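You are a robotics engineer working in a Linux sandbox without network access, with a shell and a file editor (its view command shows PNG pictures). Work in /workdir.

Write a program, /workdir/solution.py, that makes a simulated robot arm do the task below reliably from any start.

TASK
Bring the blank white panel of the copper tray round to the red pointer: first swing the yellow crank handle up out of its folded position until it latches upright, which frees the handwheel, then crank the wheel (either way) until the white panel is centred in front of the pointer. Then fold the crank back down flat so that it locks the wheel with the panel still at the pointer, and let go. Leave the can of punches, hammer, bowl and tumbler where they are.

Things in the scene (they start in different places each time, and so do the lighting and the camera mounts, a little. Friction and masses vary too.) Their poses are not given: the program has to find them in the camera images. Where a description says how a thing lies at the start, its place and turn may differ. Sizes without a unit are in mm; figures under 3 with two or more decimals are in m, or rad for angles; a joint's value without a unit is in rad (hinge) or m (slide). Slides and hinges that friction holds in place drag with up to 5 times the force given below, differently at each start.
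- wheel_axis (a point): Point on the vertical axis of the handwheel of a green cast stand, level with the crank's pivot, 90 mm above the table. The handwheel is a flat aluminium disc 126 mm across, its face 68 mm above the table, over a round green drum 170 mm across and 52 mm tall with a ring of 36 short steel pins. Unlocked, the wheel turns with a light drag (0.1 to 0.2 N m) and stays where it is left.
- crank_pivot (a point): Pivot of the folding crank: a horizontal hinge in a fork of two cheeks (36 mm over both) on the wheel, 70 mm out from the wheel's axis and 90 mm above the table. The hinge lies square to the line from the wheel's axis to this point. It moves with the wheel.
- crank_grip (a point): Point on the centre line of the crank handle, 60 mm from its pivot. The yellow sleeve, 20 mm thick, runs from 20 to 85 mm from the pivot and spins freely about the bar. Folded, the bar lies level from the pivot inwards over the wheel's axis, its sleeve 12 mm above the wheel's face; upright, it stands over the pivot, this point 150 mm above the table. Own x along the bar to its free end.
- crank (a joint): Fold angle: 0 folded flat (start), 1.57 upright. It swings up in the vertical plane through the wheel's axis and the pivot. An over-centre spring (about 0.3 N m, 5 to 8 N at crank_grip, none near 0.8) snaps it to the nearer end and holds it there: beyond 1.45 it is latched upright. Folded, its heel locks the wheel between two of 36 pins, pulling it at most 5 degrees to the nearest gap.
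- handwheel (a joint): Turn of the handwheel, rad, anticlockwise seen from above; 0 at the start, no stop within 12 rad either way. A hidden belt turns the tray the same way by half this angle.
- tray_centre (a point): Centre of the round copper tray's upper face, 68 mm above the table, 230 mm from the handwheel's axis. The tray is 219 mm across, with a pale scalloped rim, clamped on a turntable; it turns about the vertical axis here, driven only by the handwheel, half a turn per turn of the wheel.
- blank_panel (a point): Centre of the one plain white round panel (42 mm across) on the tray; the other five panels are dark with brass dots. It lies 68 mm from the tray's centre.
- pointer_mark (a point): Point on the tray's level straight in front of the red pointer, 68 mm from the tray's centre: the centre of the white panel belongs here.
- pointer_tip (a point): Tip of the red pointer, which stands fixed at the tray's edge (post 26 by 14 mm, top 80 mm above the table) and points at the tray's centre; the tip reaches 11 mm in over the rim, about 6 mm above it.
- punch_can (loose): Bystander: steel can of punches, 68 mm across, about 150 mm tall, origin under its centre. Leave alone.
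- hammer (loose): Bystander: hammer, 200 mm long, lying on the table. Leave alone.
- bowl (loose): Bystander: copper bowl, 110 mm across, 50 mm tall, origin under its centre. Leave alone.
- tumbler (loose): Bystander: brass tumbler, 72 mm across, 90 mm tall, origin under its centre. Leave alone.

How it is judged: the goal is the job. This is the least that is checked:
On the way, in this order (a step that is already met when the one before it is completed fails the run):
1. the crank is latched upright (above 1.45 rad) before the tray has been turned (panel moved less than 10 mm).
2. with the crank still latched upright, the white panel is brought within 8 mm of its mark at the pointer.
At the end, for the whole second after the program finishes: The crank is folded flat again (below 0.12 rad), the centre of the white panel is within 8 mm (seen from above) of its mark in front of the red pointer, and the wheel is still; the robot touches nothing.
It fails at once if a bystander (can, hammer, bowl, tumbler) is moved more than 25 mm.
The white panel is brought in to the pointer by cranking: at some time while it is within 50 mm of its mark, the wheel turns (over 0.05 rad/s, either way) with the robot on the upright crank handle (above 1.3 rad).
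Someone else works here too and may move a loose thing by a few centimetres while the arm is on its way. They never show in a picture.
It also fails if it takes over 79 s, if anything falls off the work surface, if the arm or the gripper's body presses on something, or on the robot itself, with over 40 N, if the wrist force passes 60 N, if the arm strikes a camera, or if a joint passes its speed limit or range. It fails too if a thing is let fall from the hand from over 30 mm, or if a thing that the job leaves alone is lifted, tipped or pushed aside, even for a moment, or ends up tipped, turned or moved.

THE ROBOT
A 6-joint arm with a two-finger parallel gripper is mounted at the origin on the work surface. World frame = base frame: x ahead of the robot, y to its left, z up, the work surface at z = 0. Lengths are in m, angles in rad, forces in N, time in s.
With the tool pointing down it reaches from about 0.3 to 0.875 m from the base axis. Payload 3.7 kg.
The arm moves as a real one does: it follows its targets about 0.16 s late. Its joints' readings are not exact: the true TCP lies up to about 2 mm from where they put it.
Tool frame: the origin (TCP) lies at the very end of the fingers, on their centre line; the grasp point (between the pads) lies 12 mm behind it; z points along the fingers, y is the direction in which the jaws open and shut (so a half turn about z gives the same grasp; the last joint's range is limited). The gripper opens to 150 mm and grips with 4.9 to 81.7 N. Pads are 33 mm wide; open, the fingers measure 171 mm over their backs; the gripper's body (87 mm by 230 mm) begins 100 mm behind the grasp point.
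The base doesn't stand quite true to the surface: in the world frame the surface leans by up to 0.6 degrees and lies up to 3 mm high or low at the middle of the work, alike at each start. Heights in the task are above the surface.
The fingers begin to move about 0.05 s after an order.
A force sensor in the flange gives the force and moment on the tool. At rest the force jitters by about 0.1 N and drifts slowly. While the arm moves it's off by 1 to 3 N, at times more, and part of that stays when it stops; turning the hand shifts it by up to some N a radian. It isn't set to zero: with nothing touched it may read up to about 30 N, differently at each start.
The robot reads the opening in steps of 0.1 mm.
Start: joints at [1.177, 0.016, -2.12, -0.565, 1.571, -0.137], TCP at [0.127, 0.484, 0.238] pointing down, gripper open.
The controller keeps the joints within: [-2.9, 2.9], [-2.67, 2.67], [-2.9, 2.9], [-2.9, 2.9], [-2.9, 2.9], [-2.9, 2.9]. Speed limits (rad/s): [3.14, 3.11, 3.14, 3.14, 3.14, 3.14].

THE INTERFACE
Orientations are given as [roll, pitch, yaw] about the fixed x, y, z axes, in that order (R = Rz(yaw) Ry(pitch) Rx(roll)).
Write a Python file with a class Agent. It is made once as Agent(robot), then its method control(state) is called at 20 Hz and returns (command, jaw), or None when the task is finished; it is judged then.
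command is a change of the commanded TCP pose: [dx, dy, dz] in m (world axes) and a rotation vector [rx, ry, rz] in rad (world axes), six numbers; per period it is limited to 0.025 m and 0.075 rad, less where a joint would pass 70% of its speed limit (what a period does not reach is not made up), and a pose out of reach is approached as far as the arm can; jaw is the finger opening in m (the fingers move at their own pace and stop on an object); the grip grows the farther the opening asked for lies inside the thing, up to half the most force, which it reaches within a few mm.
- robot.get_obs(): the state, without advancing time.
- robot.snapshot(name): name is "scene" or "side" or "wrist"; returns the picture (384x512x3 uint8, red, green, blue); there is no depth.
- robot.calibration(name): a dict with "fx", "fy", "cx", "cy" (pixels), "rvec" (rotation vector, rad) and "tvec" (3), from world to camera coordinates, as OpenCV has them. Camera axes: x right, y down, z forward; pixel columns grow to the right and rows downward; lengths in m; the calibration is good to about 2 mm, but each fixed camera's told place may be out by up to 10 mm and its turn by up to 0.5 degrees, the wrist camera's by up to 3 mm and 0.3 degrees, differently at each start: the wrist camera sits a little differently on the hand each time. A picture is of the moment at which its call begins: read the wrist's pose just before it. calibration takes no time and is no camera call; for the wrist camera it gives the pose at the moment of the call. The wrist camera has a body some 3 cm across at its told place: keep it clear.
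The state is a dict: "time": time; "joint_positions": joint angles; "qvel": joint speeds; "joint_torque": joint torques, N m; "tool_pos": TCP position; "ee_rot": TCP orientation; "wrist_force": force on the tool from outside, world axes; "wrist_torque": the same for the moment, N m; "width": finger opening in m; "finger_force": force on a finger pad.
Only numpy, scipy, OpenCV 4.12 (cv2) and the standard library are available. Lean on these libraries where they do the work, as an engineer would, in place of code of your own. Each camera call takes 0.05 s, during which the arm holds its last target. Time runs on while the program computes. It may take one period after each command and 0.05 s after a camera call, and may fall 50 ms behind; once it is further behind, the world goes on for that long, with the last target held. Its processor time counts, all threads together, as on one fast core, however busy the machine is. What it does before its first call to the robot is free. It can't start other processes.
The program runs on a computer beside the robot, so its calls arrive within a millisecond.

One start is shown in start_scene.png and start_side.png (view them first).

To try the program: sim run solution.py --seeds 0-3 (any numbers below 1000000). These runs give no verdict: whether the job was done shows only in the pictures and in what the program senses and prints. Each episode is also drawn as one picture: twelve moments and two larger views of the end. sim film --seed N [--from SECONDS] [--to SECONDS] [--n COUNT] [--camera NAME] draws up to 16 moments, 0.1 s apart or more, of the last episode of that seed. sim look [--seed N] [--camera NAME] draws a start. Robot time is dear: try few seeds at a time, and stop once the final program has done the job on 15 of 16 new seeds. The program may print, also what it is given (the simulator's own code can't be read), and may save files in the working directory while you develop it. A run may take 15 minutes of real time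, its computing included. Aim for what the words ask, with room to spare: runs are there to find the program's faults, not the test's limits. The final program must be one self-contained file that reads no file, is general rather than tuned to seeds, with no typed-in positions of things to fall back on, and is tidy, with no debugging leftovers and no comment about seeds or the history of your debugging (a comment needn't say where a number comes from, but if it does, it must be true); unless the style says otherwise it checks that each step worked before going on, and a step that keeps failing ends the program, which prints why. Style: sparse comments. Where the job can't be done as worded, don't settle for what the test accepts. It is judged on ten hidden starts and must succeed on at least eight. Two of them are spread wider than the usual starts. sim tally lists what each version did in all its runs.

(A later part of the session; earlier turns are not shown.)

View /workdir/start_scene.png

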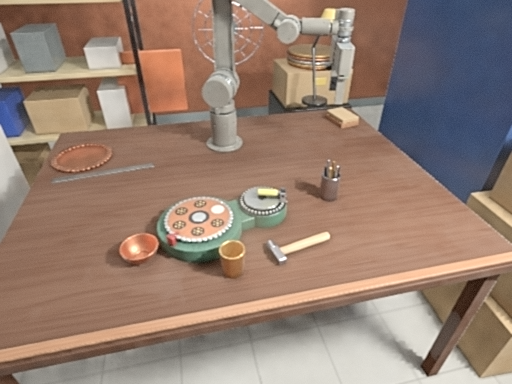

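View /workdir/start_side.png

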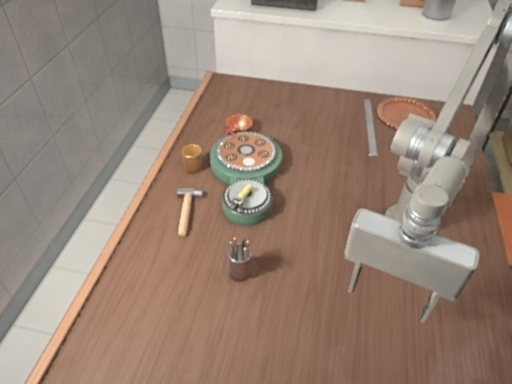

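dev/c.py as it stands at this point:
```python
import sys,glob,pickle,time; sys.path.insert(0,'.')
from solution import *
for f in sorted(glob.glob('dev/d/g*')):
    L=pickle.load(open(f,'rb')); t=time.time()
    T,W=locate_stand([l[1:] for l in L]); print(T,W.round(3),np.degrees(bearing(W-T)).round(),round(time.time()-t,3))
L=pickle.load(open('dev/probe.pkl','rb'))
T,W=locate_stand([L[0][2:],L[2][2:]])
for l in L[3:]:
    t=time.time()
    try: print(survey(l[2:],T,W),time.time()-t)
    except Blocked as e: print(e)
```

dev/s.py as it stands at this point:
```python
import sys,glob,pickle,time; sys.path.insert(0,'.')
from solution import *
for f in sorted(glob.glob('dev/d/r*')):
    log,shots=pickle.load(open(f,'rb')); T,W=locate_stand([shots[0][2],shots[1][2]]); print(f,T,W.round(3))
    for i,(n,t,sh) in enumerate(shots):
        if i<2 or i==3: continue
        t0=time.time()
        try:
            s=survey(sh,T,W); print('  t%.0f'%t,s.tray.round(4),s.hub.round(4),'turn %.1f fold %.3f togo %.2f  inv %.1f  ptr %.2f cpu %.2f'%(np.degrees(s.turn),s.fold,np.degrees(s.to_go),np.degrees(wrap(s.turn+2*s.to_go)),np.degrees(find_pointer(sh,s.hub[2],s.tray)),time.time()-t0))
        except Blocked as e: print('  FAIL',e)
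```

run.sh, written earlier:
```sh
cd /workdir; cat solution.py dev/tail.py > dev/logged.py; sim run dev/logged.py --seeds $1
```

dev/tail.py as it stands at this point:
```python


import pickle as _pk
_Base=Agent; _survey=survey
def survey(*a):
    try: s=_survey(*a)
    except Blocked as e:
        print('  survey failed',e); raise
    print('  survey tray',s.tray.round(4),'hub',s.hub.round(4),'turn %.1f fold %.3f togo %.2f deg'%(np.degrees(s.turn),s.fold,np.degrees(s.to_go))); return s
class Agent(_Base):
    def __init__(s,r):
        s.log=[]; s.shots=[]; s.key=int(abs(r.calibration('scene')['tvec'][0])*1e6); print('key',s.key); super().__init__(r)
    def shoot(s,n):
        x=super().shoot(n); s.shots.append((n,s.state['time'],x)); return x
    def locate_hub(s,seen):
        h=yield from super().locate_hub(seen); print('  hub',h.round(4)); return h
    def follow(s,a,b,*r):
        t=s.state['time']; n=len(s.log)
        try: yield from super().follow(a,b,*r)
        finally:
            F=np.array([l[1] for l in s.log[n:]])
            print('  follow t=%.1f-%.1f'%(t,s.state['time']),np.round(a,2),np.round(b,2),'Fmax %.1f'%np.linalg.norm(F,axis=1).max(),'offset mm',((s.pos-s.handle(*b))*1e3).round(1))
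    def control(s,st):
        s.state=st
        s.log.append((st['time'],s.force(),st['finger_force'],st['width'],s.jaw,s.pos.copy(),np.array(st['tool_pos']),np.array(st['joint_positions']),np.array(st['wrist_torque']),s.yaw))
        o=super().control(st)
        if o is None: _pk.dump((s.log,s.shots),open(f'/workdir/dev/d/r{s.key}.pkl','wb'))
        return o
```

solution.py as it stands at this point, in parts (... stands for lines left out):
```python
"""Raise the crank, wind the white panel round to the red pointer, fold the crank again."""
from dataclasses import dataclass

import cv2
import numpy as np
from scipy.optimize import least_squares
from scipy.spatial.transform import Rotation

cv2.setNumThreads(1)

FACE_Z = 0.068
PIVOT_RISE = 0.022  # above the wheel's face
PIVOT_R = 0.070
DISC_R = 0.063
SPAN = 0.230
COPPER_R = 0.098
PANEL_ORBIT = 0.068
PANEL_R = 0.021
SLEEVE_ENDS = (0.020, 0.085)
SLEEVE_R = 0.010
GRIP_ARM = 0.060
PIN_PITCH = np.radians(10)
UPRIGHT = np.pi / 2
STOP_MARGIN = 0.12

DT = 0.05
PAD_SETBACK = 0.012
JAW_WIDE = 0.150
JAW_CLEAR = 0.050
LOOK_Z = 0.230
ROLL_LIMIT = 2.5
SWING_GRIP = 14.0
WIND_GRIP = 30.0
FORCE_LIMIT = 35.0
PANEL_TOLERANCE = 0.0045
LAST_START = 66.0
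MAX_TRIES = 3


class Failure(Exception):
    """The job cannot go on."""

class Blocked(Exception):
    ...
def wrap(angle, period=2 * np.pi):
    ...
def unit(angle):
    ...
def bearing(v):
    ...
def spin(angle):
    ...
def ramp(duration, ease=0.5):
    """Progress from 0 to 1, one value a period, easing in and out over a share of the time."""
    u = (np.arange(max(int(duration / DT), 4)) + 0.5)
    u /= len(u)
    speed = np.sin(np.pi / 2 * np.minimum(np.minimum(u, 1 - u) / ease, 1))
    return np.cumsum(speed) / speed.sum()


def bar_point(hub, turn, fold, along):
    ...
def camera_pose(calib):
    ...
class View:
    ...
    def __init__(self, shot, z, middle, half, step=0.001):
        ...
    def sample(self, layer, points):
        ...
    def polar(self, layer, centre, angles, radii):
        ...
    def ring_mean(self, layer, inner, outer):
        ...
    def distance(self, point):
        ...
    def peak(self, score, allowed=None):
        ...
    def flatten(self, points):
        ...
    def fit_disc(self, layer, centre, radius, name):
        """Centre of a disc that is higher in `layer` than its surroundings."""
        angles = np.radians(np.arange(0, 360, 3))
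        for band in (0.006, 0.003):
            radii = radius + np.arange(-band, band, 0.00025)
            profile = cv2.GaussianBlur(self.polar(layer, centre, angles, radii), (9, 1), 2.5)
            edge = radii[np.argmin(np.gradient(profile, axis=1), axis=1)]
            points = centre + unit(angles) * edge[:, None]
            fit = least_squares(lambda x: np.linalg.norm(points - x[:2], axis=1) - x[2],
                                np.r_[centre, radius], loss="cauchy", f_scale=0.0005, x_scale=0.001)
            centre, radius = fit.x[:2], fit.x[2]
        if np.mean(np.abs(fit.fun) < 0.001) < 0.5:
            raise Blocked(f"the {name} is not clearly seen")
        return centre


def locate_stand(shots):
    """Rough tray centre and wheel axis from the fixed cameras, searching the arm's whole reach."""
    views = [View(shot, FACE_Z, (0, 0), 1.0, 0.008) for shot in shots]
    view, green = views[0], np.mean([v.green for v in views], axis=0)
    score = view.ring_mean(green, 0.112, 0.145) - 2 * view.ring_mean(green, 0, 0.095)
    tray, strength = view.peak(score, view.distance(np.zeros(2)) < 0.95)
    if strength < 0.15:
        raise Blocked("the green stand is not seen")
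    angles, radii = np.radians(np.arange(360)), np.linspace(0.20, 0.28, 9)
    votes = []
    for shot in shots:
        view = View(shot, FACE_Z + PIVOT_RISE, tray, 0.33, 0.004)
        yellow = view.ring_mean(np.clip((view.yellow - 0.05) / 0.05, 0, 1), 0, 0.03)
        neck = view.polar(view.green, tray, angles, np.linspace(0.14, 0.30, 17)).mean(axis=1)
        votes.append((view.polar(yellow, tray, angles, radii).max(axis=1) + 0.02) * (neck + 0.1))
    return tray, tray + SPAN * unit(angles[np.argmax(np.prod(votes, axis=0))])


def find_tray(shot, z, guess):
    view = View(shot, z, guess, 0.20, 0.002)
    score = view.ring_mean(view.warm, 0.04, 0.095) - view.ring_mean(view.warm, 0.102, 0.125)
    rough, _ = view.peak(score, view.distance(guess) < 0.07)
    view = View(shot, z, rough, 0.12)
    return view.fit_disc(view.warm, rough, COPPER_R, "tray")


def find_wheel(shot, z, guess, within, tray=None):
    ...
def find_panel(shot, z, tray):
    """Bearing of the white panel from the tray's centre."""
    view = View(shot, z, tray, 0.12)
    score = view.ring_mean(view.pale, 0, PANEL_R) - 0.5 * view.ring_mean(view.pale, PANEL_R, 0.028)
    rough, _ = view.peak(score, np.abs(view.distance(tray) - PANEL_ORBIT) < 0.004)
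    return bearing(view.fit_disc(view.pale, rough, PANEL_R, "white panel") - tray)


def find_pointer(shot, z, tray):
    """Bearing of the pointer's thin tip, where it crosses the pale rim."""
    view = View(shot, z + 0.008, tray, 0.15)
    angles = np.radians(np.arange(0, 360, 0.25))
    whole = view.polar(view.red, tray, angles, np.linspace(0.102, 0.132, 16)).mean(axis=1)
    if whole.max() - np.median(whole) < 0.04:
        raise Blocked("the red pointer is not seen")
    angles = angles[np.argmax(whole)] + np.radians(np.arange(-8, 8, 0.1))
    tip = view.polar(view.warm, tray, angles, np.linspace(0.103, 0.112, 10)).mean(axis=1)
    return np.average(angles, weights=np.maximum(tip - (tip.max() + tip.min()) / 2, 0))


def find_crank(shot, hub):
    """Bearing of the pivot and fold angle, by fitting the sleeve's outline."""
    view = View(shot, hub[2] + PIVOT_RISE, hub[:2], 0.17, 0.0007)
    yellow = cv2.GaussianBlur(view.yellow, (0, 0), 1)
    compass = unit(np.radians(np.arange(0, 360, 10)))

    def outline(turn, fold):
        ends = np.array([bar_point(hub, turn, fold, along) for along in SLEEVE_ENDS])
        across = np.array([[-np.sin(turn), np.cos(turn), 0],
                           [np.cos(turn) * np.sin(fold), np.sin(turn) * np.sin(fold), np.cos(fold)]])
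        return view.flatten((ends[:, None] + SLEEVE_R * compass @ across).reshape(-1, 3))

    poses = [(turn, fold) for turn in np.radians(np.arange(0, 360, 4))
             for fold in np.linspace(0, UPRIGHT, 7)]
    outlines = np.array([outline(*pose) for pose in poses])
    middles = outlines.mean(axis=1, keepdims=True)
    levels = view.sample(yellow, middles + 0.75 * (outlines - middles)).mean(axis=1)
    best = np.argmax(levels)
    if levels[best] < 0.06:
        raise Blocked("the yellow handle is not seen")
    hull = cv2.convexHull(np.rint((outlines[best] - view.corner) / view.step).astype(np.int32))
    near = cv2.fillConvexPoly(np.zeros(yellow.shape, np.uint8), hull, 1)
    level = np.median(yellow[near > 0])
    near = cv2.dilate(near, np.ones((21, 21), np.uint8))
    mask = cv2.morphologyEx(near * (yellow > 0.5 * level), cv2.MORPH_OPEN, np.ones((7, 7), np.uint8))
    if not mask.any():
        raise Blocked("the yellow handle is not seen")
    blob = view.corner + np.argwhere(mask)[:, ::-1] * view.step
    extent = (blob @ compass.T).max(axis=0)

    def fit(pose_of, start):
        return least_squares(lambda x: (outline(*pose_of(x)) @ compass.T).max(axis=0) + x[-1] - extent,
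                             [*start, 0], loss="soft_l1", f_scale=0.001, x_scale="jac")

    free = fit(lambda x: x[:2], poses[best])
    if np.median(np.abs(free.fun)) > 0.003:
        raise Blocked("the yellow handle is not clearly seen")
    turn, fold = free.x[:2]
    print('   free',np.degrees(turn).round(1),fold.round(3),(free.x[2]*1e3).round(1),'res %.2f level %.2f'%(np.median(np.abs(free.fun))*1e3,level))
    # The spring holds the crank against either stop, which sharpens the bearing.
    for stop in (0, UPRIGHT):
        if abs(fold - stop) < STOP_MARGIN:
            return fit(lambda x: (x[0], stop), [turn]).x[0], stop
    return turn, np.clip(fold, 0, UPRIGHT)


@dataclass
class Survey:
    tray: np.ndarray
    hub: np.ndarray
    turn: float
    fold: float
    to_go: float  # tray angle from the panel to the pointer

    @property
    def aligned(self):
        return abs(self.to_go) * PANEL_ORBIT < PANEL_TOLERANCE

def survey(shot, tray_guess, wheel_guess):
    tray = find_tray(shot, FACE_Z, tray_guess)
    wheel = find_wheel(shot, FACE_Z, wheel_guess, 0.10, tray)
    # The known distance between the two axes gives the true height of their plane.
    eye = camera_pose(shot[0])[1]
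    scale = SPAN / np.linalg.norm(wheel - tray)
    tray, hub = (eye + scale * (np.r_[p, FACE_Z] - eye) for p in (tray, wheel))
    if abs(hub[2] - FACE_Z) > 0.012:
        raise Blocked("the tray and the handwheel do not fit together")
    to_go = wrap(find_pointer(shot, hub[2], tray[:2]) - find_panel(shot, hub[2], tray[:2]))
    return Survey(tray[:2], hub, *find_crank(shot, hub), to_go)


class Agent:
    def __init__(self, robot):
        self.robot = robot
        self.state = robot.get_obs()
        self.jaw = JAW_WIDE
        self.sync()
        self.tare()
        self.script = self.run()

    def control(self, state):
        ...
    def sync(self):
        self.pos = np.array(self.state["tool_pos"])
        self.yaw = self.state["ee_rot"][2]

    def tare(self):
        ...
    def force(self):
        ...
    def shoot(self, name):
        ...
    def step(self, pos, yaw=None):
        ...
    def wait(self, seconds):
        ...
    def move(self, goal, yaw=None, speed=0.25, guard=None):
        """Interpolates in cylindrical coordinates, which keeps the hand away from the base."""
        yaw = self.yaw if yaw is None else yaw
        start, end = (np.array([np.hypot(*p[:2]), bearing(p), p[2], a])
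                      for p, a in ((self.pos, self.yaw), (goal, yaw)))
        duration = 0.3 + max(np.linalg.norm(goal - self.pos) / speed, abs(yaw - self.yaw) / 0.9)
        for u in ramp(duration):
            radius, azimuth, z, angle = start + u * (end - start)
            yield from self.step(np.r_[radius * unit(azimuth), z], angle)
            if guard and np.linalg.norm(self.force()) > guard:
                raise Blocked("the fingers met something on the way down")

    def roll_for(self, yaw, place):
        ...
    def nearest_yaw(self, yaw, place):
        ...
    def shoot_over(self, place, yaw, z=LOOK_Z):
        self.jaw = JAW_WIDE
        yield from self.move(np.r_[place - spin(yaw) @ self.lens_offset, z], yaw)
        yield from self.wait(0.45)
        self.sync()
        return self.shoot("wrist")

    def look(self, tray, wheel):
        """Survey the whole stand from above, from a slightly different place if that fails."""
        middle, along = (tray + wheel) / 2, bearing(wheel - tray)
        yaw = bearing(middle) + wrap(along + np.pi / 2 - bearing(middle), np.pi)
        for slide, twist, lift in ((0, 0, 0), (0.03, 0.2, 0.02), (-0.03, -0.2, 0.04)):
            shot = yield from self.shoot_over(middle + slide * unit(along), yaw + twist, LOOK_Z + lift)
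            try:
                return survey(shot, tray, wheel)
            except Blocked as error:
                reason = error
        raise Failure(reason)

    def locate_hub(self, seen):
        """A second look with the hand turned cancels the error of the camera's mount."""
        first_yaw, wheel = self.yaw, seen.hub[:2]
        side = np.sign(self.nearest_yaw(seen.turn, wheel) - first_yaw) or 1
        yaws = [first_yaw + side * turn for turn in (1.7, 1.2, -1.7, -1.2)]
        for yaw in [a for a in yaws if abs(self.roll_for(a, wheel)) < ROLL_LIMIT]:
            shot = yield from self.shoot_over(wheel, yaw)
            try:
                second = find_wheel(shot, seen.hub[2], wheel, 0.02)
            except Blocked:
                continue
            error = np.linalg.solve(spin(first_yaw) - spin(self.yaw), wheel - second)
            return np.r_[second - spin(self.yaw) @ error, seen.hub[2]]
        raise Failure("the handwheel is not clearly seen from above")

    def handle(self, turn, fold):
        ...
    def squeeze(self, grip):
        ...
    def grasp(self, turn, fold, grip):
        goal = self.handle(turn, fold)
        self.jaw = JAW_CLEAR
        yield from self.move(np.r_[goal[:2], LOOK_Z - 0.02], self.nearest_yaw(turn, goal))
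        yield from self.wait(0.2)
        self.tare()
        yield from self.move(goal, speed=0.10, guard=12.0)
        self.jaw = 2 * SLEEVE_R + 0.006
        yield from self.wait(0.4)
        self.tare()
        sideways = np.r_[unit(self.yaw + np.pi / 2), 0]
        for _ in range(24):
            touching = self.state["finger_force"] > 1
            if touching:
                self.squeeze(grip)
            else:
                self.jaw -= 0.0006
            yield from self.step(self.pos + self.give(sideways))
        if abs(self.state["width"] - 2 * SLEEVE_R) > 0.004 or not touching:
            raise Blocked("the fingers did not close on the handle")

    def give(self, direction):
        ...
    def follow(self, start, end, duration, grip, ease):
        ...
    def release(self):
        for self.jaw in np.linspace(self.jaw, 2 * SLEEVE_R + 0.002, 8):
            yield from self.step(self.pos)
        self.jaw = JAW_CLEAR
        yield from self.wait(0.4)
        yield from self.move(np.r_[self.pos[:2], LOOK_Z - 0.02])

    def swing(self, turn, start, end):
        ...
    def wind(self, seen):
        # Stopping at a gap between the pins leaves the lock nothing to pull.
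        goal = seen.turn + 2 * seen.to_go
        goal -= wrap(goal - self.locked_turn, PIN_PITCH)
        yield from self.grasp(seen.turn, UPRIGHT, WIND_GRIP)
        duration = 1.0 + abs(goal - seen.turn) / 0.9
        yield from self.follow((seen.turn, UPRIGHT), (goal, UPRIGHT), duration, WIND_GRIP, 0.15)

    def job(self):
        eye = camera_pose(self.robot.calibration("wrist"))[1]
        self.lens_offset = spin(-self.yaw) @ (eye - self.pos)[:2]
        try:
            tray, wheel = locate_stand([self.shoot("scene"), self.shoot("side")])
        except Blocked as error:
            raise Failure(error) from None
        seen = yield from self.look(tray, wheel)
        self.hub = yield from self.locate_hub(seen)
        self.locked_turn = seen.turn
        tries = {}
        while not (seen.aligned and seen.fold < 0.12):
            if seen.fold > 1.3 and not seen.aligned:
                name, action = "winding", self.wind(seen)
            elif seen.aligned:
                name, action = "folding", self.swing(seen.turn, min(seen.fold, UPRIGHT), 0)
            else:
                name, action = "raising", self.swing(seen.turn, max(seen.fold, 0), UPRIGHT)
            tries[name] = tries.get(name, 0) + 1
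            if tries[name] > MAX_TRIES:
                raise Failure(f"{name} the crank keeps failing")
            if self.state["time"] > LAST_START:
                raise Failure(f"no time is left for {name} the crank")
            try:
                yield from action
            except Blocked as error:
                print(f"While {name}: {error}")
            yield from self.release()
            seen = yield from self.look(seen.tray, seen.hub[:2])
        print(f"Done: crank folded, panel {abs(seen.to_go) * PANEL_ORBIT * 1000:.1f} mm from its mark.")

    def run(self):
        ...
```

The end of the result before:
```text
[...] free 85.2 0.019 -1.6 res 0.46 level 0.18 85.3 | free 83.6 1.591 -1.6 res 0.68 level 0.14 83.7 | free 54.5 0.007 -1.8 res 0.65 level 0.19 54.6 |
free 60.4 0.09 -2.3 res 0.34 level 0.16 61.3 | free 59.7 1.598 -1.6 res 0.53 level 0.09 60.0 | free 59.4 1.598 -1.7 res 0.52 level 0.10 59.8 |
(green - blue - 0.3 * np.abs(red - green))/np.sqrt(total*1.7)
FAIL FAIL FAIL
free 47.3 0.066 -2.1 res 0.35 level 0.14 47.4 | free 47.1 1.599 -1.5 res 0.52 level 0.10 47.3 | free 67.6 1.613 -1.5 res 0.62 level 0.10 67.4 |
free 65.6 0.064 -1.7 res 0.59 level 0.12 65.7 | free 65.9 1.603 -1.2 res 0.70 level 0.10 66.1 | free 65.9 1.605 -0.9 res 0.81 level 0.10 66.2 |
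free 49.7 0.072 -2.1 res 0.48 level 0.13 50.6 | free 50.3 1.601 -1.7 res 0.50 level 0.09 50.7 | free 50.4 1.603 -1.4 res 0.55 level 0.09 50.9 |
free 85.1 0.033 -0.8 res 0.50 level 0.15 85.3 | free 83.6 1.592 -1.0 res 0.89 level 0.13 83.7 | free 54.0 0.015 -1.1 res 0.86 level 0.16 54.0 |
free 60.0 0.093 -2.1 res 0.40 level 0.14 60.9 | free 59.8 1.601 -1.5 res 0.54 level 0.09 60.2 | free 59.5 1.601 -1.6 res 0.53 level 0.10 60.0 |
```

```bash
cd /workdir; python3 - <<'E'
s=open('solution.py').read()
def rep(a,b):
    global s
    assert s.count(a)==1,a
    s=s.replace(a,b)
import re
s=re.sub(r"    print\('   free.*\n","",s)
rep("STOP_MARGIN = 0.12","STOP_MARGIN = 0.2")
rep("LOOK_Z = 0.230","LOOK_Z = 0.245\nTRAVEL_Z = 0.210")
s=s.replace("LOOK_Z - 0.02","TRAVEL_Z")
a=s.index("    angles, radii = np.radians(np.arange(360))"); b=s.index("def find_tray")
s=s[:a]+'''    # The wheel is the grey disc with some yellow on it, at the end of the stand's green neck.
    angles, votes = np.radians(np.arange(360)), []
    for shot in shots:
        view = View(shot, FACE_Z, tray, 0.33, 0.004)
        plain = view.ring_mean((np.abs(view.warm) < 0.035) * (1 - view.green), 0, DISC_R)
        yellow = view.ring_mean(np.clip((view.yellow - 0.05) / 0.05, 0, 1), 0, DISC_R)
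        disc = view.polar((plain + 0.1) * (yellow + 0.1), tray, angles, np.array([SPAN]))[:, 0]
        neck = view.polar(view.green, tray, angles, np.linspace(0.14, 0.30, 17)).mean(axis=1)
        votes.append(disc * (uniform_filter1d(neck, 25, mode="wrap") + 0.05))
    return tray, tray + SPAN * unit(angles[np.argmax(np.prod(votes, axis=0))])


'''+s[b:]
rep("from scipy.optimize","from scipy.ndimage import uniform_filter1d\nfrom scipy.optimize")
a=s.index("def find_pointer"); b=s.index("def find_crank")
s=s[:a]+'''def find_pointer(shot, z, tray):
    """Bearing of the pointer; the camera must be over the tray's centre, to avoid parallax."""
    view = View(shot, z + 0.008, tray, 0.15)
    angles, radii = np.radians(np.arange(0, 360, 0.5)), np.linspace(0.104, 0.132, 15)
    redness = view.polar(view.red, tray, angles, radii).mean(axis=1)
    if redness.max() - np.median(redness) < 0.06:
        raise Blocked("the red pointer is not seen")
    angles = angles[np.argmax(redness)] + np.radians(np.arange(-15, 15, 0.1))
    red = view.polar(view.red, tray, angles, radii) > 0.6 * redness.max()
    return np.median([angles[row].mean() for row in red.T if row.any()])


'''+s[b:]
rep('''    to_go: float  # tray angle from the panel to the pointer

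    @property
    def aligned(self):
        return abs(self.to_go) * PANEL_ORBIT < PANEL_TOLERANCE
''','''    panel: float
''')
rep('''    to_go = wrap(find_pointer(shot, hub[2], tray[:2]) - find_panel(shot, hub[2], tray[:2]))
    return Survey(tray[:2], hub, *find_crank(shot, hub), to_go)''','''    return Survey(tray[:2], hub, *find_crank(shot, hub), find_panel(shot, hub[2], tray[:2]))''')
rep("wheel_guess, 0.10, tray","wheel_guess, 0.15, tray")
rep('''        for slide, twist, lift in ((0, 0, 0), (0.03, 0.2, 0.02), (-0.03, -0.2, 0.04)):
            shot = yield from self.shoot_over(middle + slide * unit(along), yaw + twist, LOOK_Z + lift)
''','''        middle -= 0.015 * unit(yaw)  # shows the stand clear of the fingers
        for slide, lift in ((0, 0), (0.04, 0.03), (-0.04, 0.06)):
            shot = yield from self.shoot_over(middle + slide * unit(along), yaw, LOOK_Z + lift)
''')
rep('''    def locate_hub(''','''    def locate_pointer(self, seen):
        for twist in (0, 0.4, -0.8):
            shot = yield from self.shoot_over(seen.tray, self.yaw + twist)
            try:
                return find_pointer(shot, seen.hub[2], find_tray(shot, seen.hub[2], seen.tray))
            except Blocked as error:
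                reason = error
        raise Failure(reason)

    def locate_hub(''')
rep('''    def locate_hub(self, seen):''','''    def locate_hub(self, seen, first_yaw):''')
rep("first_yaw, wheel = self.yaw, seen.hub[:2]","wheel = seen.hub[:2]")
rep("goal = seen.turn + 2 * seen.to_go","goal = seen.turn + 2 * wrap(self.pointer - seen.panel)")
a=s.index("        self.hub = yield from"); b=s.index("            tries[name] = ")
s=s[:a]+'''        first_yaw, self.locked_turn = self.yaw, seen.turn
        self.pointer = yield from self.locate_pointer(seen)
        self.hub = yield from self.locate_hub(seen, first_yaw)
        tries = {}
        while True:
            miss = abs(wrap(self.pointer - seen.panel)) * PANEL_ORBIT
            if miss < PANEL_TOLERANCE and seen.fold == 0:
                print(f"Done: the crank is folded, the panel {miss * 1000:.1f} mm from its mark.")
                return
            if miss < PANEL_TOLERANCE:
                name, action = "folding", self.swing(seen.turn, seen.fold, 0)
            elif seen.fold == UPRIGHT:
                name, action = "winding", self.wind(seen)
            else:
                name, action = "raising", self.swing(seen.turn, seen.fold, UPRIGHT)
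'''+s[b:]
s=re.sub(r'        print\(f"Done: crank folded.*\n','',s)
open('solution.py','w').write(s)
t=open('dev/tail.py').read()
t=t.replace("togo %.2f deg","panel %.2f inv %.1f").replace("np.degrees(s.to_go))","np.degrees(s.panel),np.degrees(wrap(s.turn-2*s.panel)))")
t=t.replace("locate_hub(s,seen)","locate_hub(s,*a)").replace("locate_hub(seen); print('  hub',h.round(4))","locate_hub(*a); print('  hub',h.round(4),'pointer %.2f'%np.degrees(wrap(s.pointer)))")
open('dev/tail.py','w').write(t)
E
cat > dev/c.py <<'E'
import sys,glob,pickle,time,types
src=open('solution.py').read().replace("    return tray, tray + SPAN * unit(angles[np.argmax(np.prod","    v=np.prod(votes,axis=0);i=v.argmax();print('margin %.1f'%(v[i]/v[np.abs(wrap(angles-angles[i]))>.4].max()),[int(x.argmax()) for x in votes],round(strength,2),end=' ')\n    return tray, tray + SPAN * unit(angles[np.argmax(np.prod")
m=types.ModuleType('m'); sys.modules['m']=m; exec(src,m.__dict__); np=m.np
for f in sorted(glob.glob('dev/d/*')):
    L=pickle.load(open(f,'rb')); L=[l[1:] for l in L] if '/g' in f else [l[2] for l in L[1][:2]]
    T,W=m.locate_stand(L); print(T,W.round(3),np.degrees(m.bearing(W-T)).round())
E
python3 dev/c.py; mkdir -p dev/old; mv dev/d/r* dev/old; sh dev/run.sh 2-5
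```

```text
margin 17.2 [55, 69] 0.41 [ 0.44  -0.064] [0.558 0.133] 59.0
margin 17.5 [93, 100] 0.42 [ 0.576 -0.08 ] [0.548 0.148] 97.0
margin 4.8 [57, 88] 0.44 [ 0.512 -0.096] [0.568 0.127] 76.0
margin 16.0 [110, 112] 0.51 [0.536 0.056] [0.45  0.269] 112.0
margin 8.0 [90, 96] 0.53 [ 0.568 -0.096] [0.568 0.134] 90.0
margin 5.6 [58, 90] 0.49 [ 0.536 -0.088] [0.584 0.137] 78.0
margin 9.6 [46, 77] 0.38 [ 0.448 -0.192] [0.545 0.016] 65.0
margin 2.7 [54, 83] 0.46 [ 0.512 -0.048] [0.548 0.179] 81.0
margin 1.6 [62, 91] 0.49 [ 0.536 -0.008] [0.618 0.207] 69.0
margin 4.1 [70, 100] 0.5 [ 0.544 -0.048] [0.536 0.182] 92.0
margin 14.4 [74, 85] 0.51 [ 0.456 -0.16 ] [0.516 0.062] 75.0
margin 2.4 [73, 105] 0.48 [ 0.496 -0.168] [0.472 0.061] 96.0
margin 1.6 [62, 91] 0.49 [ 0.536 -0.008] [0.618 0.207] 69.0
margin 14.4 [74, 85] 0.51 [ 0.456 -0.16 ] [0.516 0.062] 75.0
margin 2.4 [73, 105] 0.48 [ 0.496 -0.168] [0.472 0.061] 96.0
margin 5.6 [58, 90] 0.49 [ 0.536 -0.088] [0.584 0.137] 78.0
margin 16.0 [110, 112] 0.51 [0.536 0.056] [0.45  0.269] 112.0
margin 8.0 [90, 96] 0.53 [ 0.568 -0.096] [0.568 0.134] 90.0
seed 2: ran (44.8 s, 0.1 s of it while the program computed)
  peaks (forces smoothed over 0.04 s; joint_speed as a share of its limit): {'wrist_N': 13.9, 'joint_speed': 0.37}
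  printed:
    key 154298
      survey tray [ 0.5625 -0.1082] hub [0.5536 0.1217 0.0663] turn 60.8 fold 0.000 panel 61.16 inv -61.5
      hub [0.5549 0.1216 0.0663] pointer -138.95
      follow t=11.7-14.9 [1.06 0.  ] [1.06 1.57] Fmax 14.6 offset mm [ 1.  -0.2  1.4]
      survey tray [ 0.5625 -0.1082] hub [0.5536 0.1216 0.0664] turn 60.6 fold 1.571 panel 60.68 inv -60.7
      follow t=22.4-29.9 [1.06 1.57] [6.65 1.57] Fmax 11.4 offset mm [-0.2 -0.5  0.1]
      survey tray [ 0.5625 -0.1082] hub [0.5537 0.1216 0.0667] turn 20.5 fold 1.571 panel -138.94 inv -61.6
      follow t=37.1-40.4 [0.36 1.57] [0.36 0.  ] Fmax 9.5 offset mm [-0.7 -0.3  0.4]
      survey tray [ 0.5625 -0.1082] hub [0.5537 0.1216 0.0666] turn 18.1 fold 0.000 panel -138.86 inv -64.2
    Done: the crank is folded, the panel 0.1 mm from its mark.
seed 3: ran (44.15 s)
  peaks (forces smoothed over 0.04 s; joint_speed as a share of its limit): {'wrist_N': 13.14, 'joint_speed': 0.43}
  printed:
    key 118163
      survey tray [ 0.5272 -0.0872] hub [0.5577 0.1408 0.0684] turn 50.4 fold 0.000 panel 114.54 inv -178.7
      hub [0.557  0.1393 0.0684] pointer -136.65
      follow t=11.4-14.7 [0.88 0.  ] [0.88 1.57] Fmax 14.7 offset mm [ 0.9 -0.   1. ]
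      survey tray [ 0.527  -0.0871] hub [0.5577 0.1409 0.0683] turn 50.0 fold 1.571 panel 113.81 inv -177.7
      follow t=22.1-27.7 [0.87 1.57] [4.72 1.57] Fmax 10.8 offset mm [ 0.5 -0.3  0.1]
      survey tray [ 0.527 -0.087] hub [0.5576 0.1409 0.0684] turn 272.3 fold 1.571 panel -135.73 inv -176.2
      follow t=35.6-38.9 [4.75 1.57] [4.75 0.  ] Fmax 9.8 offset mm [0.5 0.7 0.4]
      survey tray [ 0.527  -0.0871] hub [0.5576 0.1409 0.0684] turn 271.9 fold 0.000 panel -135.15 inv -177.8
    Done: the crank is folded, the panel 1.8 mm from its mark.
seed 4: ran (42.15 s)
  peaks (forces smoothed over 0.04 s; joint_speed as a share of its limit): {'wrist_N': 15.1, 'joint_speed': 0.35}
  printed:
    key 111736
      survey tray [ 0.5449 -0.0157] hub [0.5637 0.2135 0.0646] turn 53.3 fold 0.000 panel 136.25 inv 140.8
      hub [0.5623 0.2126 0.0646] pointer -132.00
      follow t=11.0-14.3 [0.93 0.  ] [0.93 1.57] Fmax 15.9 offset mm [1.1 0.3 0.7]
      survey tray [ 0.5444 -0.0152] hub [0.5634 0.214  0.0647] turn 53.6 fold 1.571 panel 135.85 inv 141.9
      follow t=21.8-26.6 [0.94 1.57] [4.07 1.57] Fmax 9.1 offset mm [ 0.8 -0.9  0.6]
      survey tray [ 0.5445 -0.0152] hub [0.5634 0.214  0.0648] turn 232.1 fold 1.571 panel -133.72 inv 139.5
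      follow t=34.0-37.4 [4.05 1.57] [4.05 0.  ] Fmax 12.7 offset mm [ 0.5 -0.6  1. ]
      survey tray [ 0.5445 -0.0153] hub [0.5633 0.2139 0.0646] turn 233.6 fold 0.000 panel -133.81 inv 141.2
    Done: the crank is folded, the panel 2.2 mm from its mark.
seed 5: ran (46.5 s, 0.05 s of it while the program computed)
  peaks (forces smoothed over 0.04 s; joint_speed as a share of its limit): {'wrist_N': 13.52, 'joint_speed': 0.38}
  printed:
    key 116874
      survey tray [ 0.4597 -0.1632] hub [0.503  0.0627 0.0662] turn 47.9 fold 0.000 panel 17.19 inv 13.5
      hub [0.4999 0.0633 0.0662] pointer -152.90
      follow t=11.5-14.8 [0.84 0.  ] [0.84 1.57] Fmax 13.8 offset mm [0.7 0.1 1.2]
      survey tray [ 0.4598 -0.163 ] hub [0.503  0.063  0.0663] turn 48.2 fold 1.571 panel 16.87 inv 14.4
      follow t=22.2-30.1 [0.84 1.57] [-5.1   1.57] Fmax 8.3 offset mm [ 0.1 -0.1 -0.1]
      survey tray [ 0.4598 -0.1629] hub [0.5031 0.063  0.0663] turn 67.7 fold 1.571 panel -153.09 inv 13.9
      follow t=38.0-41.2 [1.18 1.57] [1.18 0.  ] Fmax 9.9 offset mm [-0.2 -0.1  0.2]
      survey tray [ 0.4598 -0.1629] hub [0.5031 0.063  0.0664] turn 66.7 fold 0.000 panel -153.01 inv 12.7
    Done: the crank is folded, the panel 0.1 mm from its mark.
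seed 2 drawn, picture: /workdir/pics/film_46_2.png
seed 3 drawn, picture: /workdir/pics/film_46_3.png
seed 4 drawn, picture: /workdir/pics/film_46_4.png
seed 5 drawn, picture: /workdir/pics/film_46_5.png
4 run
```

```bash
cd /workdir; python3 - <<'E'
s=open('solution.py').read()
def rep(a,b):
    global s
    assert s.count(a)==1,a
    s=s.replace(a,b)
rep('''        plain = view.ring_mean((np.abs(view.warm) < 0.035) * (1 - view.green), 0, DISC_R)
        yellow = view.ring_mean(np.clip((view.yellow - 0.05) / 0.05, 0, 1), 0, DISC_R)
''','''        bright = view.grey > np.percentile(view.grey, 75)
        plain = view.ring_mean(bright * (np.abs(view.warm) < 0.035) * (1 - view.green), 0, DISC_R)
        yellow = view.ring_mean(bright * np.clip((view.yellow - 0.05) / 0.05, 0, 1), 0, DISC_R)
''')
rep("(plain + 0.1) * (yellow + 0.1)","(plain + 0.05) * (yellow + 0.03)")
rep("STOP_MARGIN = 0.2\n","STOP_MARGINS = {0: 0.2, UPRIGHT: 0.1}  # seen from above, a small fold angle is the less certain\n")
rep('''    for stop in (0, UPRIGHT):
        if abs(fold - stop) < STOP_MARGIN:
''','''    fold = np.clip(fold, 0, UPRIGHT)
    for stop, margin in STOP_MARGINS.items():
        if abs(fold - stop) < margin:
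''')
rep("return turn, np.clip(fold, 0, UPRIGHT)","return turn, fold")
rep("ROLL_LIMIT = 2.5","ROLL_LIMIT = 2.3")
rep("PANEL_TOLERANCE = 0.0045","WOUND_TOLERANCE = 0.0045\nLOCKED_TOLERANCE = 0.006")
rep("miss < PANEL_TOLERANCE and","miss < LOCKED_TOLERANCE and")
rep("miss < PANEL_TOLERANCE","miss < WOUND_TOLERANCE")
rep("LAST_START = 66.0","LAST_START = 65.0")
rep('''        self.jaw = JAW_WIDE
        self.sync()''','''        self.jaw, self.yaw = JAW_WIDE, 0.0
        self.sync()''')
rep('''self.yaw = self.state["ee_rot"][2]''','''self.yaw += wrap(self.state["ee_rot"][2] - self.yaw)''')
rep('''                raise Blocked("the fingers met''','''                yield from self.step(self.pos + (0, 0, 0.02))
                raise Blocked("the fingers met''')
rep("np.linspace(self.jaw, 2 * SLEEVE_R + 0.002, 8)","np.linspace(self.jaw, max(self.jaw, 2 * SLEEVE_R + 0.002), 8)")
rep('''    u = (np.arange(max(int(duration / DT), 4)) + 0.5)
    u /= len(u)
''','''    count = max(int(duration / DT), 4)
    u = (np.arange(count) + 0.5) / count
''')
open('solution.py','w').write(s)
E
python3 dev/c.py
```

View /workdir/pics/film_46_4.png

```text
margin 64.3 [60, 68] 0.41 [ 0.44  -0.064] [0.555 0.135] 60.0
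margin 150.3 [95, 101] 0.42 [ 0.576 -0.08 ] [0.544 0.148] 98.0
margin 7.8 [82, 87] 0.44 [ 0.512 -0.096] [0.532 0.133] 85.0
margin 55.4 [115, 112] 0.51 [0.536 0.056] [0.439 0.264] 115.0
margin 12.4 [95, 95] 0.53 [ 0.568 -0.096] [0.548 0.133] 95.0
margin 25.0 [81, 89] 0.49 [ 0.536 -0.088] [0.568 0.14 ] 82.0
margin 24.6 [64, 74] 0.38 [ 0.448 -0.192] [0.534 0.021] 68.0
margin 11.2 [78, 81] 0.46 [ 0.512 -0.048] [0.552 0.179] 80.0
margin 6.5 [87, 89] 0.49 [ 0.536 -0.008] [0.544 0.222] 88.0
margin 27.2 [94, 99] 0.5 [ 0.544 -0.048] [0.524 0.181] 95.0
margin 52.4 [76, 84] 0.51 [ 0.456 -0.16 ] [0.508 0.064] 77.0
margin 19.4 [100, 104] 0.48 [ 0.496 -0.168] [0.456 0.059] 100.0
margin 6.5 [87, 89] 0.49 [ 0.536 -0.008] [0.544 0.222] 88.0
margin 52.4 [76, 84] 0.51 [ 0.456 -0.16 ] [0.508 0.064] 77.0
margin 25.0 [81, 89] 0.49 [ 0.536 -0.088] [0.568 0.14 ] 82.0
margin 12.4 [95, 95] 0.53 [ 0.568 -0.096] [0.548 0.133] 95.0
```

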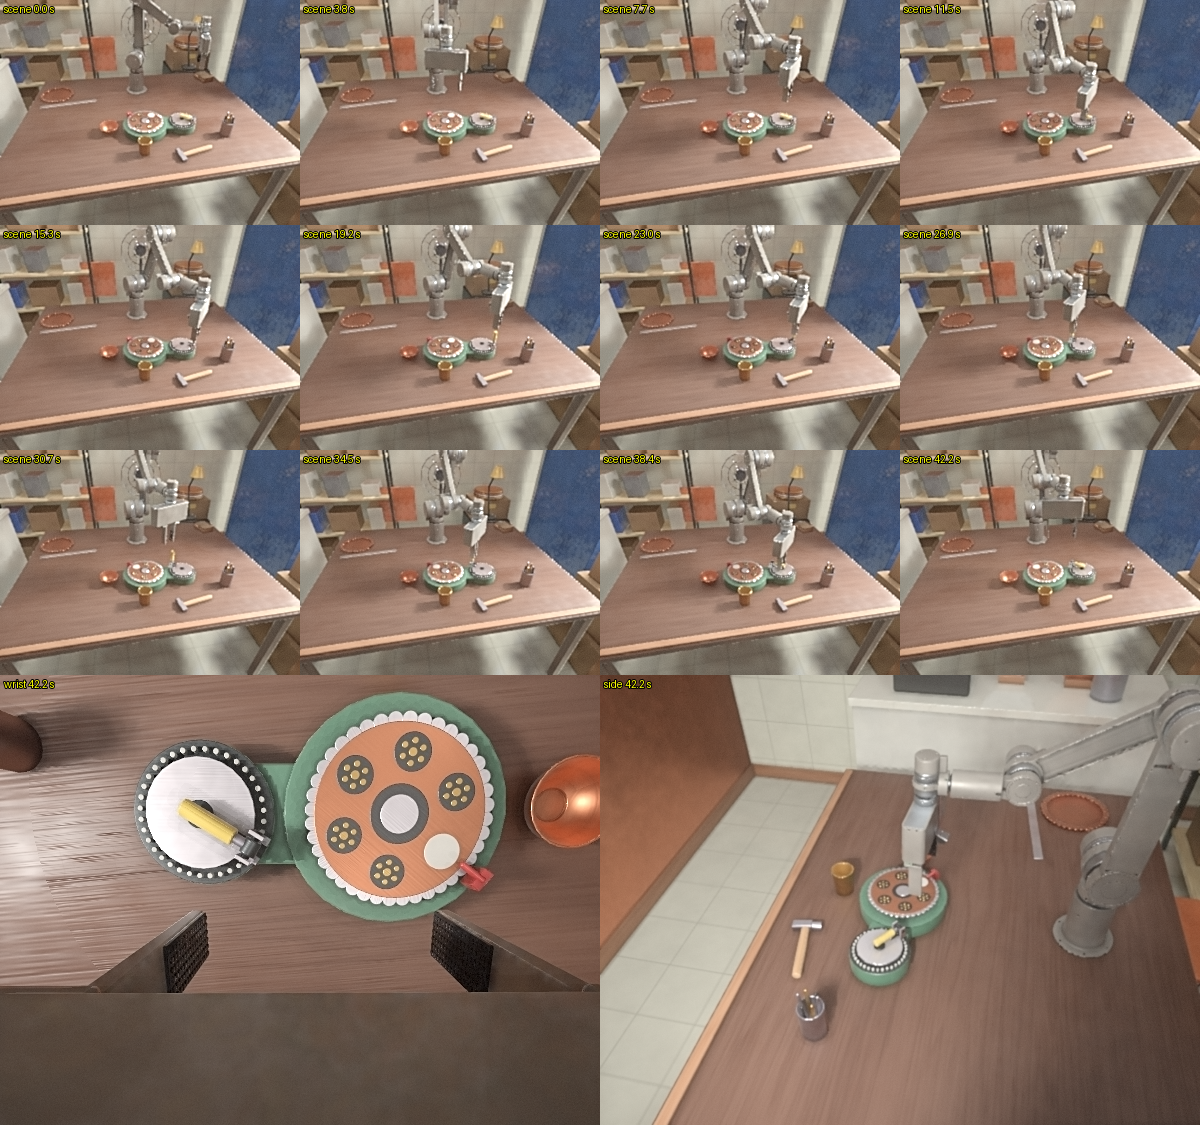

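```bash
cd /workdir; sh dev/run.sh 100-105 | grep -v drawn; cat > dev/s.py <<'E'
import sys,glob,pickle,types
src=open('solution.py').read()
src=src.replace("    turn, fold = free.x[:2]\n","    turn, fold = free.x[:2]; print('crank %4.0f %5.2f res %.1f lv %.3f'%(np.degrees(turn),fold,np.median(np.abs(free.fun))*1e3,levels[best]),end=' ')\n")
src=src.replace("        if np.mean(np.abs(fit.fun) < 0.001)","        print(name[:4],'%.2f r%.1f'%(np.mean(np.abs(fit.fun) < 0.001),radius*1e3),end=' ')\n        if np.mean(np.abs(fit.fun) < 0.001)")
src=src.replace("    if redness.max()","    print('red %.3f'%(redness.max()-np.median(redness)),end=' ')\n    if redness.max()")
m=types.ModuleType('m'); sys.modules['m']=m; exec(src,m.__dict__); np=m.np
for f in sorted(glob.glob('dev/d/r*')):
    log,shots=pickle.load(open(f,'rb')); T,W=m.locate_stand([shots[0][2],shots[1][2]]); print(f,'q6 max %.2f'%max(abs(l[7][5]) for l in log))
    for i,(n,t,sh) in enumerate(shots):
        if i<2: continue
        if i==3: m.find_pointer(sh,s.hub[2],m.find_tray(sh,s.hub[2],s.tray))
        elif i==4: m.find_wheel(sh,s.hub[2],s.hub[:2],.02)
        else: s=m.survey(sh,T,W)
        if i not in(2,3): print()
E
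python3 dev/s.py
```

```text
seed 100: ran (46.35 s)
  peaks (forces smoothed over 0.04 s; joint_speed as a share of its limit): {'wrist_N': 13.16, 'joint_speed': 0.46}
  printed:
    key 147292
      survey tray [ 0.434  -0.1752] hub [0.5274 0.0349 0.0677] turn 34.5 fold 0.000 panel 92.01 inv -149.5
      hub [0.5277 0.0337 0.0677] pointer -66.95
      follow t=11.6-14.8 [0.6 0. ] [0.6  1.57] Fmax 13.8 offset mm [ 0.8 -0.2  1.2]
      survey tray [ 0.4339 -0.1753] hub [0.5274 0.0349 0.0677] turn 34.4 fold 1.571 panel 91.48 inv -148.5
      follow t=22.3-29.8 [0.6  1.57] [-4.98  1.57] Fmax 11.3 offset mm [ 0.1 -0.2  0. ]
      survey tray [ 0.4339 -0.1753] hub [0.5274 0.0348 0.0677] turn 73.5 fold 1.571 panel -68.54 inv -149.5
      follow t=37.8-41.0 [1.28 1.57] [1.28 0.  ] Fmax 10.1 offset mm [-0.2 -0.4  0.3]
      survey tray [ 0.434  -0.1753] hub [0.5274 0.0349 0.0678] turn 75.0 fold 0.000 panel -68.37 inv -148.3
    Done: the crank is folded, the panel 1.7 mm from its mark.
seed 101: ran (43.9 s, 0.05 s of it while the program computed)
  peaks (forces smoothed over 0.04 s; joint_speed as a share of its limit): {'wrist_N': 13.99, 'joint_speed': 0.38}
  printed:
    key 152792
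      survey tray [ 0.6319 -0.0384] hub [0.5405 0.1726 0.0674] turn 81.5 fold 0.000 panel 178.49 inv 84.5
      hub [0.5419 0.1723 0.0674] pointer -82.10
      follow t=11.6-14.9 [1.42 0.  ] [1.42 1.57] Fmax 14.4 offset mm [ 1.1 -0.   1.3]
      survey tray [ 0.6319 -0.0383] hub [0.5405 0.1727 0.0674] turn 81.1 fold 1.571 panel 177.85 inv 85.4
      follow t=22.4-27.5 [1.41 1.57] [4.91 1.57] Fmax 12.3 offset mm [0.7 0.  0.1]
      survey tray [ 0.6319 -0.0383] hub [0.5405 0.1727 0.0677] turn 282.1 fold 1.571 panel -81.75 inv 85.6
      follow t=35.4-38.6 [4.92 1.57] [4.92 0.  ] Fmax 8.9 offset mm [0.6 0.4 0.1]
      survey tray [ 0.6319 -0.0383] hub [0.5405 0.1728 0.0677] turn 282.1 fold 0.000 panel -81.49 inv 85.0
    Done: the crank is folded, the panel 0.7 mm from its mark.
seed 102: ran (44.1 s, 0.05 s of it while the program computed)
  peaks (forces smoothed over 0.04 s; joint_speed as a share of its limit): {'wrist_N': 11.96, 'joint_speed': 0.44}
  printed:
    key 135070
      survey tray [ 0.4624 -0.1076] hub [0.4979 0.1196 0.0648] turn 48.5 fold 0.000 panel 148.83 inv 110.9
      hub [0.496  0.1188 0.0648] pointer -91.25
      follow t=11.6-14.8 [0.85 0.  ] [0.85 1.57] Fmax 13.0 offset mm [ 1.1 -0.2  0.6]
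      survey tray [ 0.4625 -0.1078] hub [0.498  0.1195 0.0648] turn 48.6 fold 1.571 panel 148.11 inv 112.3
      follow t=22.4-28.3 [0.85 1.57] [5.04 1.57] Fmax 9.6 offset mm [ 0.5 -0.5 -0.2]
      survey tray [ 0.4624 -0.1078] hub [0.498  0.1195 0.065 ] turn 290.1 fold 1.571 panel -91.49 inv 113.0
      follow t=35.9-39.2 [5.06 1.57] [5.06 0.  ] Fmax 10.5 offset mm [-0.1 -0.   0.1]
      survey tray [ 0.4625 -0.1078] hub [0.498  0.1194 0.065 ] turn 288.5 fold 0.000 panel -90.87 inv 110.2
    Done: the crank is folded, the panel 0.5 mm from its mark.
seed 103: ran (45.4 s)
  peaks (forces smoothed over 0.04 s; joint_speed as a share of its limit): {'wrist_N': 13.37, 'joint_speed': 0.37}
  printed:
    key 138859
      survey tray [ 0.4843 -0.2004] hub [0.4751 0.0294 0.0669] turn 61.7 fold 0.000 panel 119.66 inv -177.7
      hub [0.4759 0.0297 0.0669] pointer -68.80
      follow t=11.7-15.0 [1.08 0.  ] [1.08 1.57] Fmax 14.0 offset mm [ 1.  -0.4  1.5]
      survey tray [ 0.4844 -0.2005] hub [0.4752 0.0293 0.067 ] turn 61.2 fold 1.571 panel 119.41 inv -177.6
      follow t=22.5-30.4 [1.07 1.57] [7.01 1.57] Fmax 14.4 offset mm [ 0.1 -0.1  0.1]
      survey tray [ 0.4844 -0.2005] hub [0.4752 0.0294 0.0671] turn 41.9 fold 1.571 panel -69.49 inv -179.1
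      follow t=37.6-41.0 [0.73 1.57] [0.73 0.  ] Fmax 10.7 offset mm [-0.2 -0.2  0.2]
      survey tray [ 0.4844 -0.2004] hub [0.4753 0.0294 0.067 ] turn 41.3 fold 0.000 panel -69.53 inv -179.7
    Done: the crank is folded, the panel 0.9 mm from its mark.
seed 104: ran (43.95 s)
  peaks (forces smoothed over 0.04 s; joint_speed as a share of its limit): {'wrist_N': 14.41, 'joint_speed': 0.37}
  printed:
    key 121213
      survey tray [ 0.5828 -0.0276] hub [0.5546 0.2007 0.0679] turn 65.4 fold 0.000 panel 116.82 inv -168.3
      hub [0.5551 0.1993 0.0679] pointer -92.90
      follow t=11.3-14.6 [1.14 0.  ] [1.14 1.57] Fmax 14.9 offset mm [1.1 0.  1.4]
      survey tray [ 0.5827 -0.0276] hub [0.5545 0.2007 0.0679] turn 64.8 fold 1.571 panel 116.30 inv -167.8
      follow t=22.1-29.1 [1.13 1.57] [6.38 1.57] Fmax 11.5 offset mm [ 0.4 -0.1 -0.6]
      survey tray [ 0.5827 -0.0276] hub [0.5546 0.2007 0.0682] turn 6.0 fold 1.571 panel -93.24 inv -167.5
      follow t=36.3-39.6 [0.11 1.57] [0.11 0.  ] Fmax 10.8 offset mm [-1.1 -0.2  0.5]
      survey tray [ 0.5827 -0.0276] hub [0.5546 0.2007 0.0681] turn 4.0 fold 0.000 panel -92.86 inv -170.3
    Done: the crank is folded, the panel 0.0 mm from its mark.
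seed 105: ran (44.91 s, 0.06 s of it while the program computed)
  peaks (forces smoothed over 0.04 s; joint_speed as a share of its limit): {'wrist_N': 13.17, 'joint_speed': 0.39}
  printed:
    key 144215
      survey tray [ 0.4847 -0.0241] hub [0.5073 0.2048 0.0681] turn 53.8 fold 0.000 panel 99.63 inv -145.5
      hub [0.5064 0.206  0.0681] pointer -91.05
      follow t=11.2-14.4 [0.94 0.  ] [0.94 1.57] Fmax 14.5 offset mm [ 1.6 -0.6  1.3]
      survey tray [ 0.4846 -0.0243] hub [0.5073 0.2046 0.068 ] turn 53.2 fold 1.571 panel 99.59 inv -146.0
      follow t=21.9-29.9 [0.93 1.57] [6.87 1.57] Fmax 10.2 offset mm [ 0.3 -0.8  0. ]
      survey tray [ 0.4846 -0.0242] hub [0.5073 0.2046 0.0681] turn 33.7 fold 1.571 panel -89.81 inv -146.7
      follow t=37.1-40.4 [0.59 1.57] [0.59 0.  ] Fmax 9.8 offset mm [-0.2 -0.6  0.3]
      survey tray [ 0.4846 -0.0242] hub [0.5073 0.2047 0.068 ] turn 32.8 fold 0.000 panel -89.99 inv -147.2
    Done: the crank is folded, the panel 1.3 mm from its mark.
6 run
dev/d/r111736.pkl q6 max 1.21
tray 0.98 r97.3 hand 0.95 r62.4 crank   53  0.09 res 0.7 lv 0.110 whit 1.00 r21.0 tray 0.98 r98.2 red 0.303 hand 0.93 r62.9 
tray 0.98 r97.3 hand 0.95 r62.5 crank   53  1.61 res 0.3 lv 0.082 whit 1.00 r21.0 
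tray 0.99 r97.2 hand 0.90 r62.4 crank  232  1.57 res 1.2 lv 0.083 whit 1.00 r21.1 
tray 0.99 r97.3 hand 0.88 r62.5 crank  234  0.02 res 0.6 lv 0.109 whit 1.00 r21.2 
dev/d/r116874.pkl q6 max 1.59
tray 0.97 r97.5 hand 0.97 r62.9 crank   48 -0.02 res 0.8 lv 0.113 whit 1.00 r21.1 tray 0.93 r98.0 red 0.291 hand 0.96 r63.2 
tray 0.94 r97.5 hand 0.97 r62.9 crank   48  1.60 res 0.6 lv 0.085 whit 1.00 r21.1 
tray 0.95 r97.5 hand 0.98 r62.9 crank   68  1.61 res 0.5 lv 0.091 whit 1.00 r21.3 
tray 0.94 r97.6 hand 0.97 r62.9 crank   67  0.03 res 0.5 lv 0.112 whit 1.00 r21.3 
dev/d/r118163.pkl q6 max 1.64
tray 0.93 r98.1 hand 0.94 r63.3 crank   50  0.06 res 0.7 lv 0.103 whit 1.00 r21.1 tray 0.96 r98.1 red 0.311 hand 0.93 r63.1 
tray 0.93 r98.1 hand 0.96 r63.4 crank   50  1.60 res 0.4 lv 0.080 whit 1.00 r21.1 
tray 0.96 r98.0 hand 0.90 r63.2 crank  272  1.58 res 1.1 lv 0.085 whit 1.00 r21.2 
tray 0.97 r98.0 hand 0.93 r63.3 crank  272 -0.01 res 0.3 lv 0.106 whit 1.00 r21.2 
dev/d/r121213.pkl q6 max 1.64
tray 1.00 r98.0 hand 0.94 r62.7 crank   65  0.12 res 0.6 lv 0.111 whit 1.00 r21.2 tray 0.99 r98.1 red 0.294 hand 0.95 r62.8 
tray 0.99 r98.0 hand 0.95 r62.8 crank   65  1.59 res 0.4 lv 0.098 whit 1.00 r21.2 
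tray 1.00 r98.0 hand 0.97 r62.8 crank    6  1.59 res 0.8 lv 0.096 whit 1.00 r21.2 
tray 1.00 r98.0 hand 0.94 r62.8 crank    4  0.04 res 1.0 lv 0.105 whit 1.00 r21.2 
dev/d/r135070.pkl q6 max 1.67
tray 0.98 r97.5 hand 0.94 r62.4 crank   48  0.05 res 0.5 lv 0.123 whit 1.00 r21.0 tray 0.97 r98.2 red 0.346 hand 0.93 r62.9 
tray 0.97 r97.5 hand 0.94 r62.4 crank   48  1.60 res 0.8 lv 0.113 whit 1.00 r21.0 
tray 0.99 r97.5 hand 0.88 r62.3 crank  290  1.59 res 0.8 lv 0.109 whit 1.00 r21.2 
tray 1.00 r97.4 hand 0.92 r62.4 crank  289 -0.03 res 0.4 lv 0.135 whit 1.00 r21.2 
dev/d/r138859.pkl q6 max 1.88
tray 0.92 r97.8 hand 0.97 r62.9 crank   61  0.09 res 0.4 lv 0.110 whit 1.00 r21.0 tray 0.94 r98.1 red 0.286 hand 0.95 r63.1 
tray 0.93 r97.8 hand 0.97 r62.9 crank   61  1.59 res 0.8 lv 0.095 whit 1.00 r21.0 
tray 0.96 r97.8 hand 0.95 r63.0 crank   42  1.59 res 0.4 lv 0.091 whit 1.00 r21.1 
tray 0.97 r97.7 hand 0.93 r62.9 crank   40  0.10 res 0.4 lv 0.106 whit 1.00 r21.2 
dev/d/r144215.pkl q6 max 1.52
tray 1.00 r98.1 hand 0.93 r62.9 crank   54  0.01 res 0.5 lv 0.116 whit 1.00 r21.2 tray 0.99 r98.1 red 0.312 hand 0.95 r62.8 
tray 1.00 r98.1 hand 0.94 r62.9 crank   53  1.60 res 0.8 lv 0.103 whit 1.00 r21.1 
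tray 1.00 r98.1 hand 0.94 r62.9 crank   34  1.59 res 0.8 lv 0.099 whit 1.00 r21.2 
tray 1.00 r98.0 hand 0.95 r62.9 crank   32  0.07 res 0.6 lv 0.117 whit 1.00 r21.2 
dev/d/r147292.pkl q6 max 1.92
tray 0.99 r98.1 hand 0.95 r62.7 crank   34  0.06 res 0.3 lv 0.122 whit 1.00 r21.2 tray 1.00 r98.0 red 0.293 hand 0.94 r62.8 
tray 1.00 r98.1 hand 0.95 r62.7 crank   34  1.60 res 0.6 lv 0.118 whit 1.00 r21.2 
tray 1.00 r98.1 hand 0.91 r62.7 crank   74  1.60 res 0.5 lv 0.111 whit 1.00 r21.0 
tray 1.00 r98.1 hand 0.93 r62.7 crank   75  0.06 res 0.5 lv 0.121 whit 1.00 r20.9 
dev/d/r152792.pkl q6 max 2.05
tray 0.93 r97.8 hand 0.97 r63.1 crank   81 -0.00 res 0.6 lv 0.120 whit 1.00 r21.2 tray 0.94 r97.9 red 0.324 hand 0.93 r63.2 
tray 0.96 r97.7 hand 0.97 r63.1 crank   81  1.60 res 0.6 lv 0.101 whit 1.00 r21.2 
tray 0.95 r97.7 hand 0.96 r63.1 crank  282  1.57 res 0.7 lv 0.098 whit 1.00 r21.2 
tray 0.97 r97.7 hand 0.93 r63.1 crank  282 -0.01 res 0.3 lv 0.122 whit 1.00 r21.2 
dev/d/r154298.pkl q6 max 1.73
tray 0.96 r97.7 hand 0.96 r62.7 crank   60  0.10 res 0.6 lv 0.113 whit 1.00 r21.3 tray 0.98 r97.9 red 0.317 hand 0.93 r63.0 
tray 0.97 r97.6 hand 0.93 r62.7 crank   60  1.60 res 0.5 lv 0.087 whit 1.00 r21.2 
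tray 0.98 r97.7 hand 0.93 r62.7 crank   20  1.58 res 0.4 lv 0.090 whit 1.00 r21.3 
tray 0.99 r97.6 hand 0.93 r62.8 crank   18 -0.01 res 0.7 lv 0.113 whit 1.00 r21.3
```

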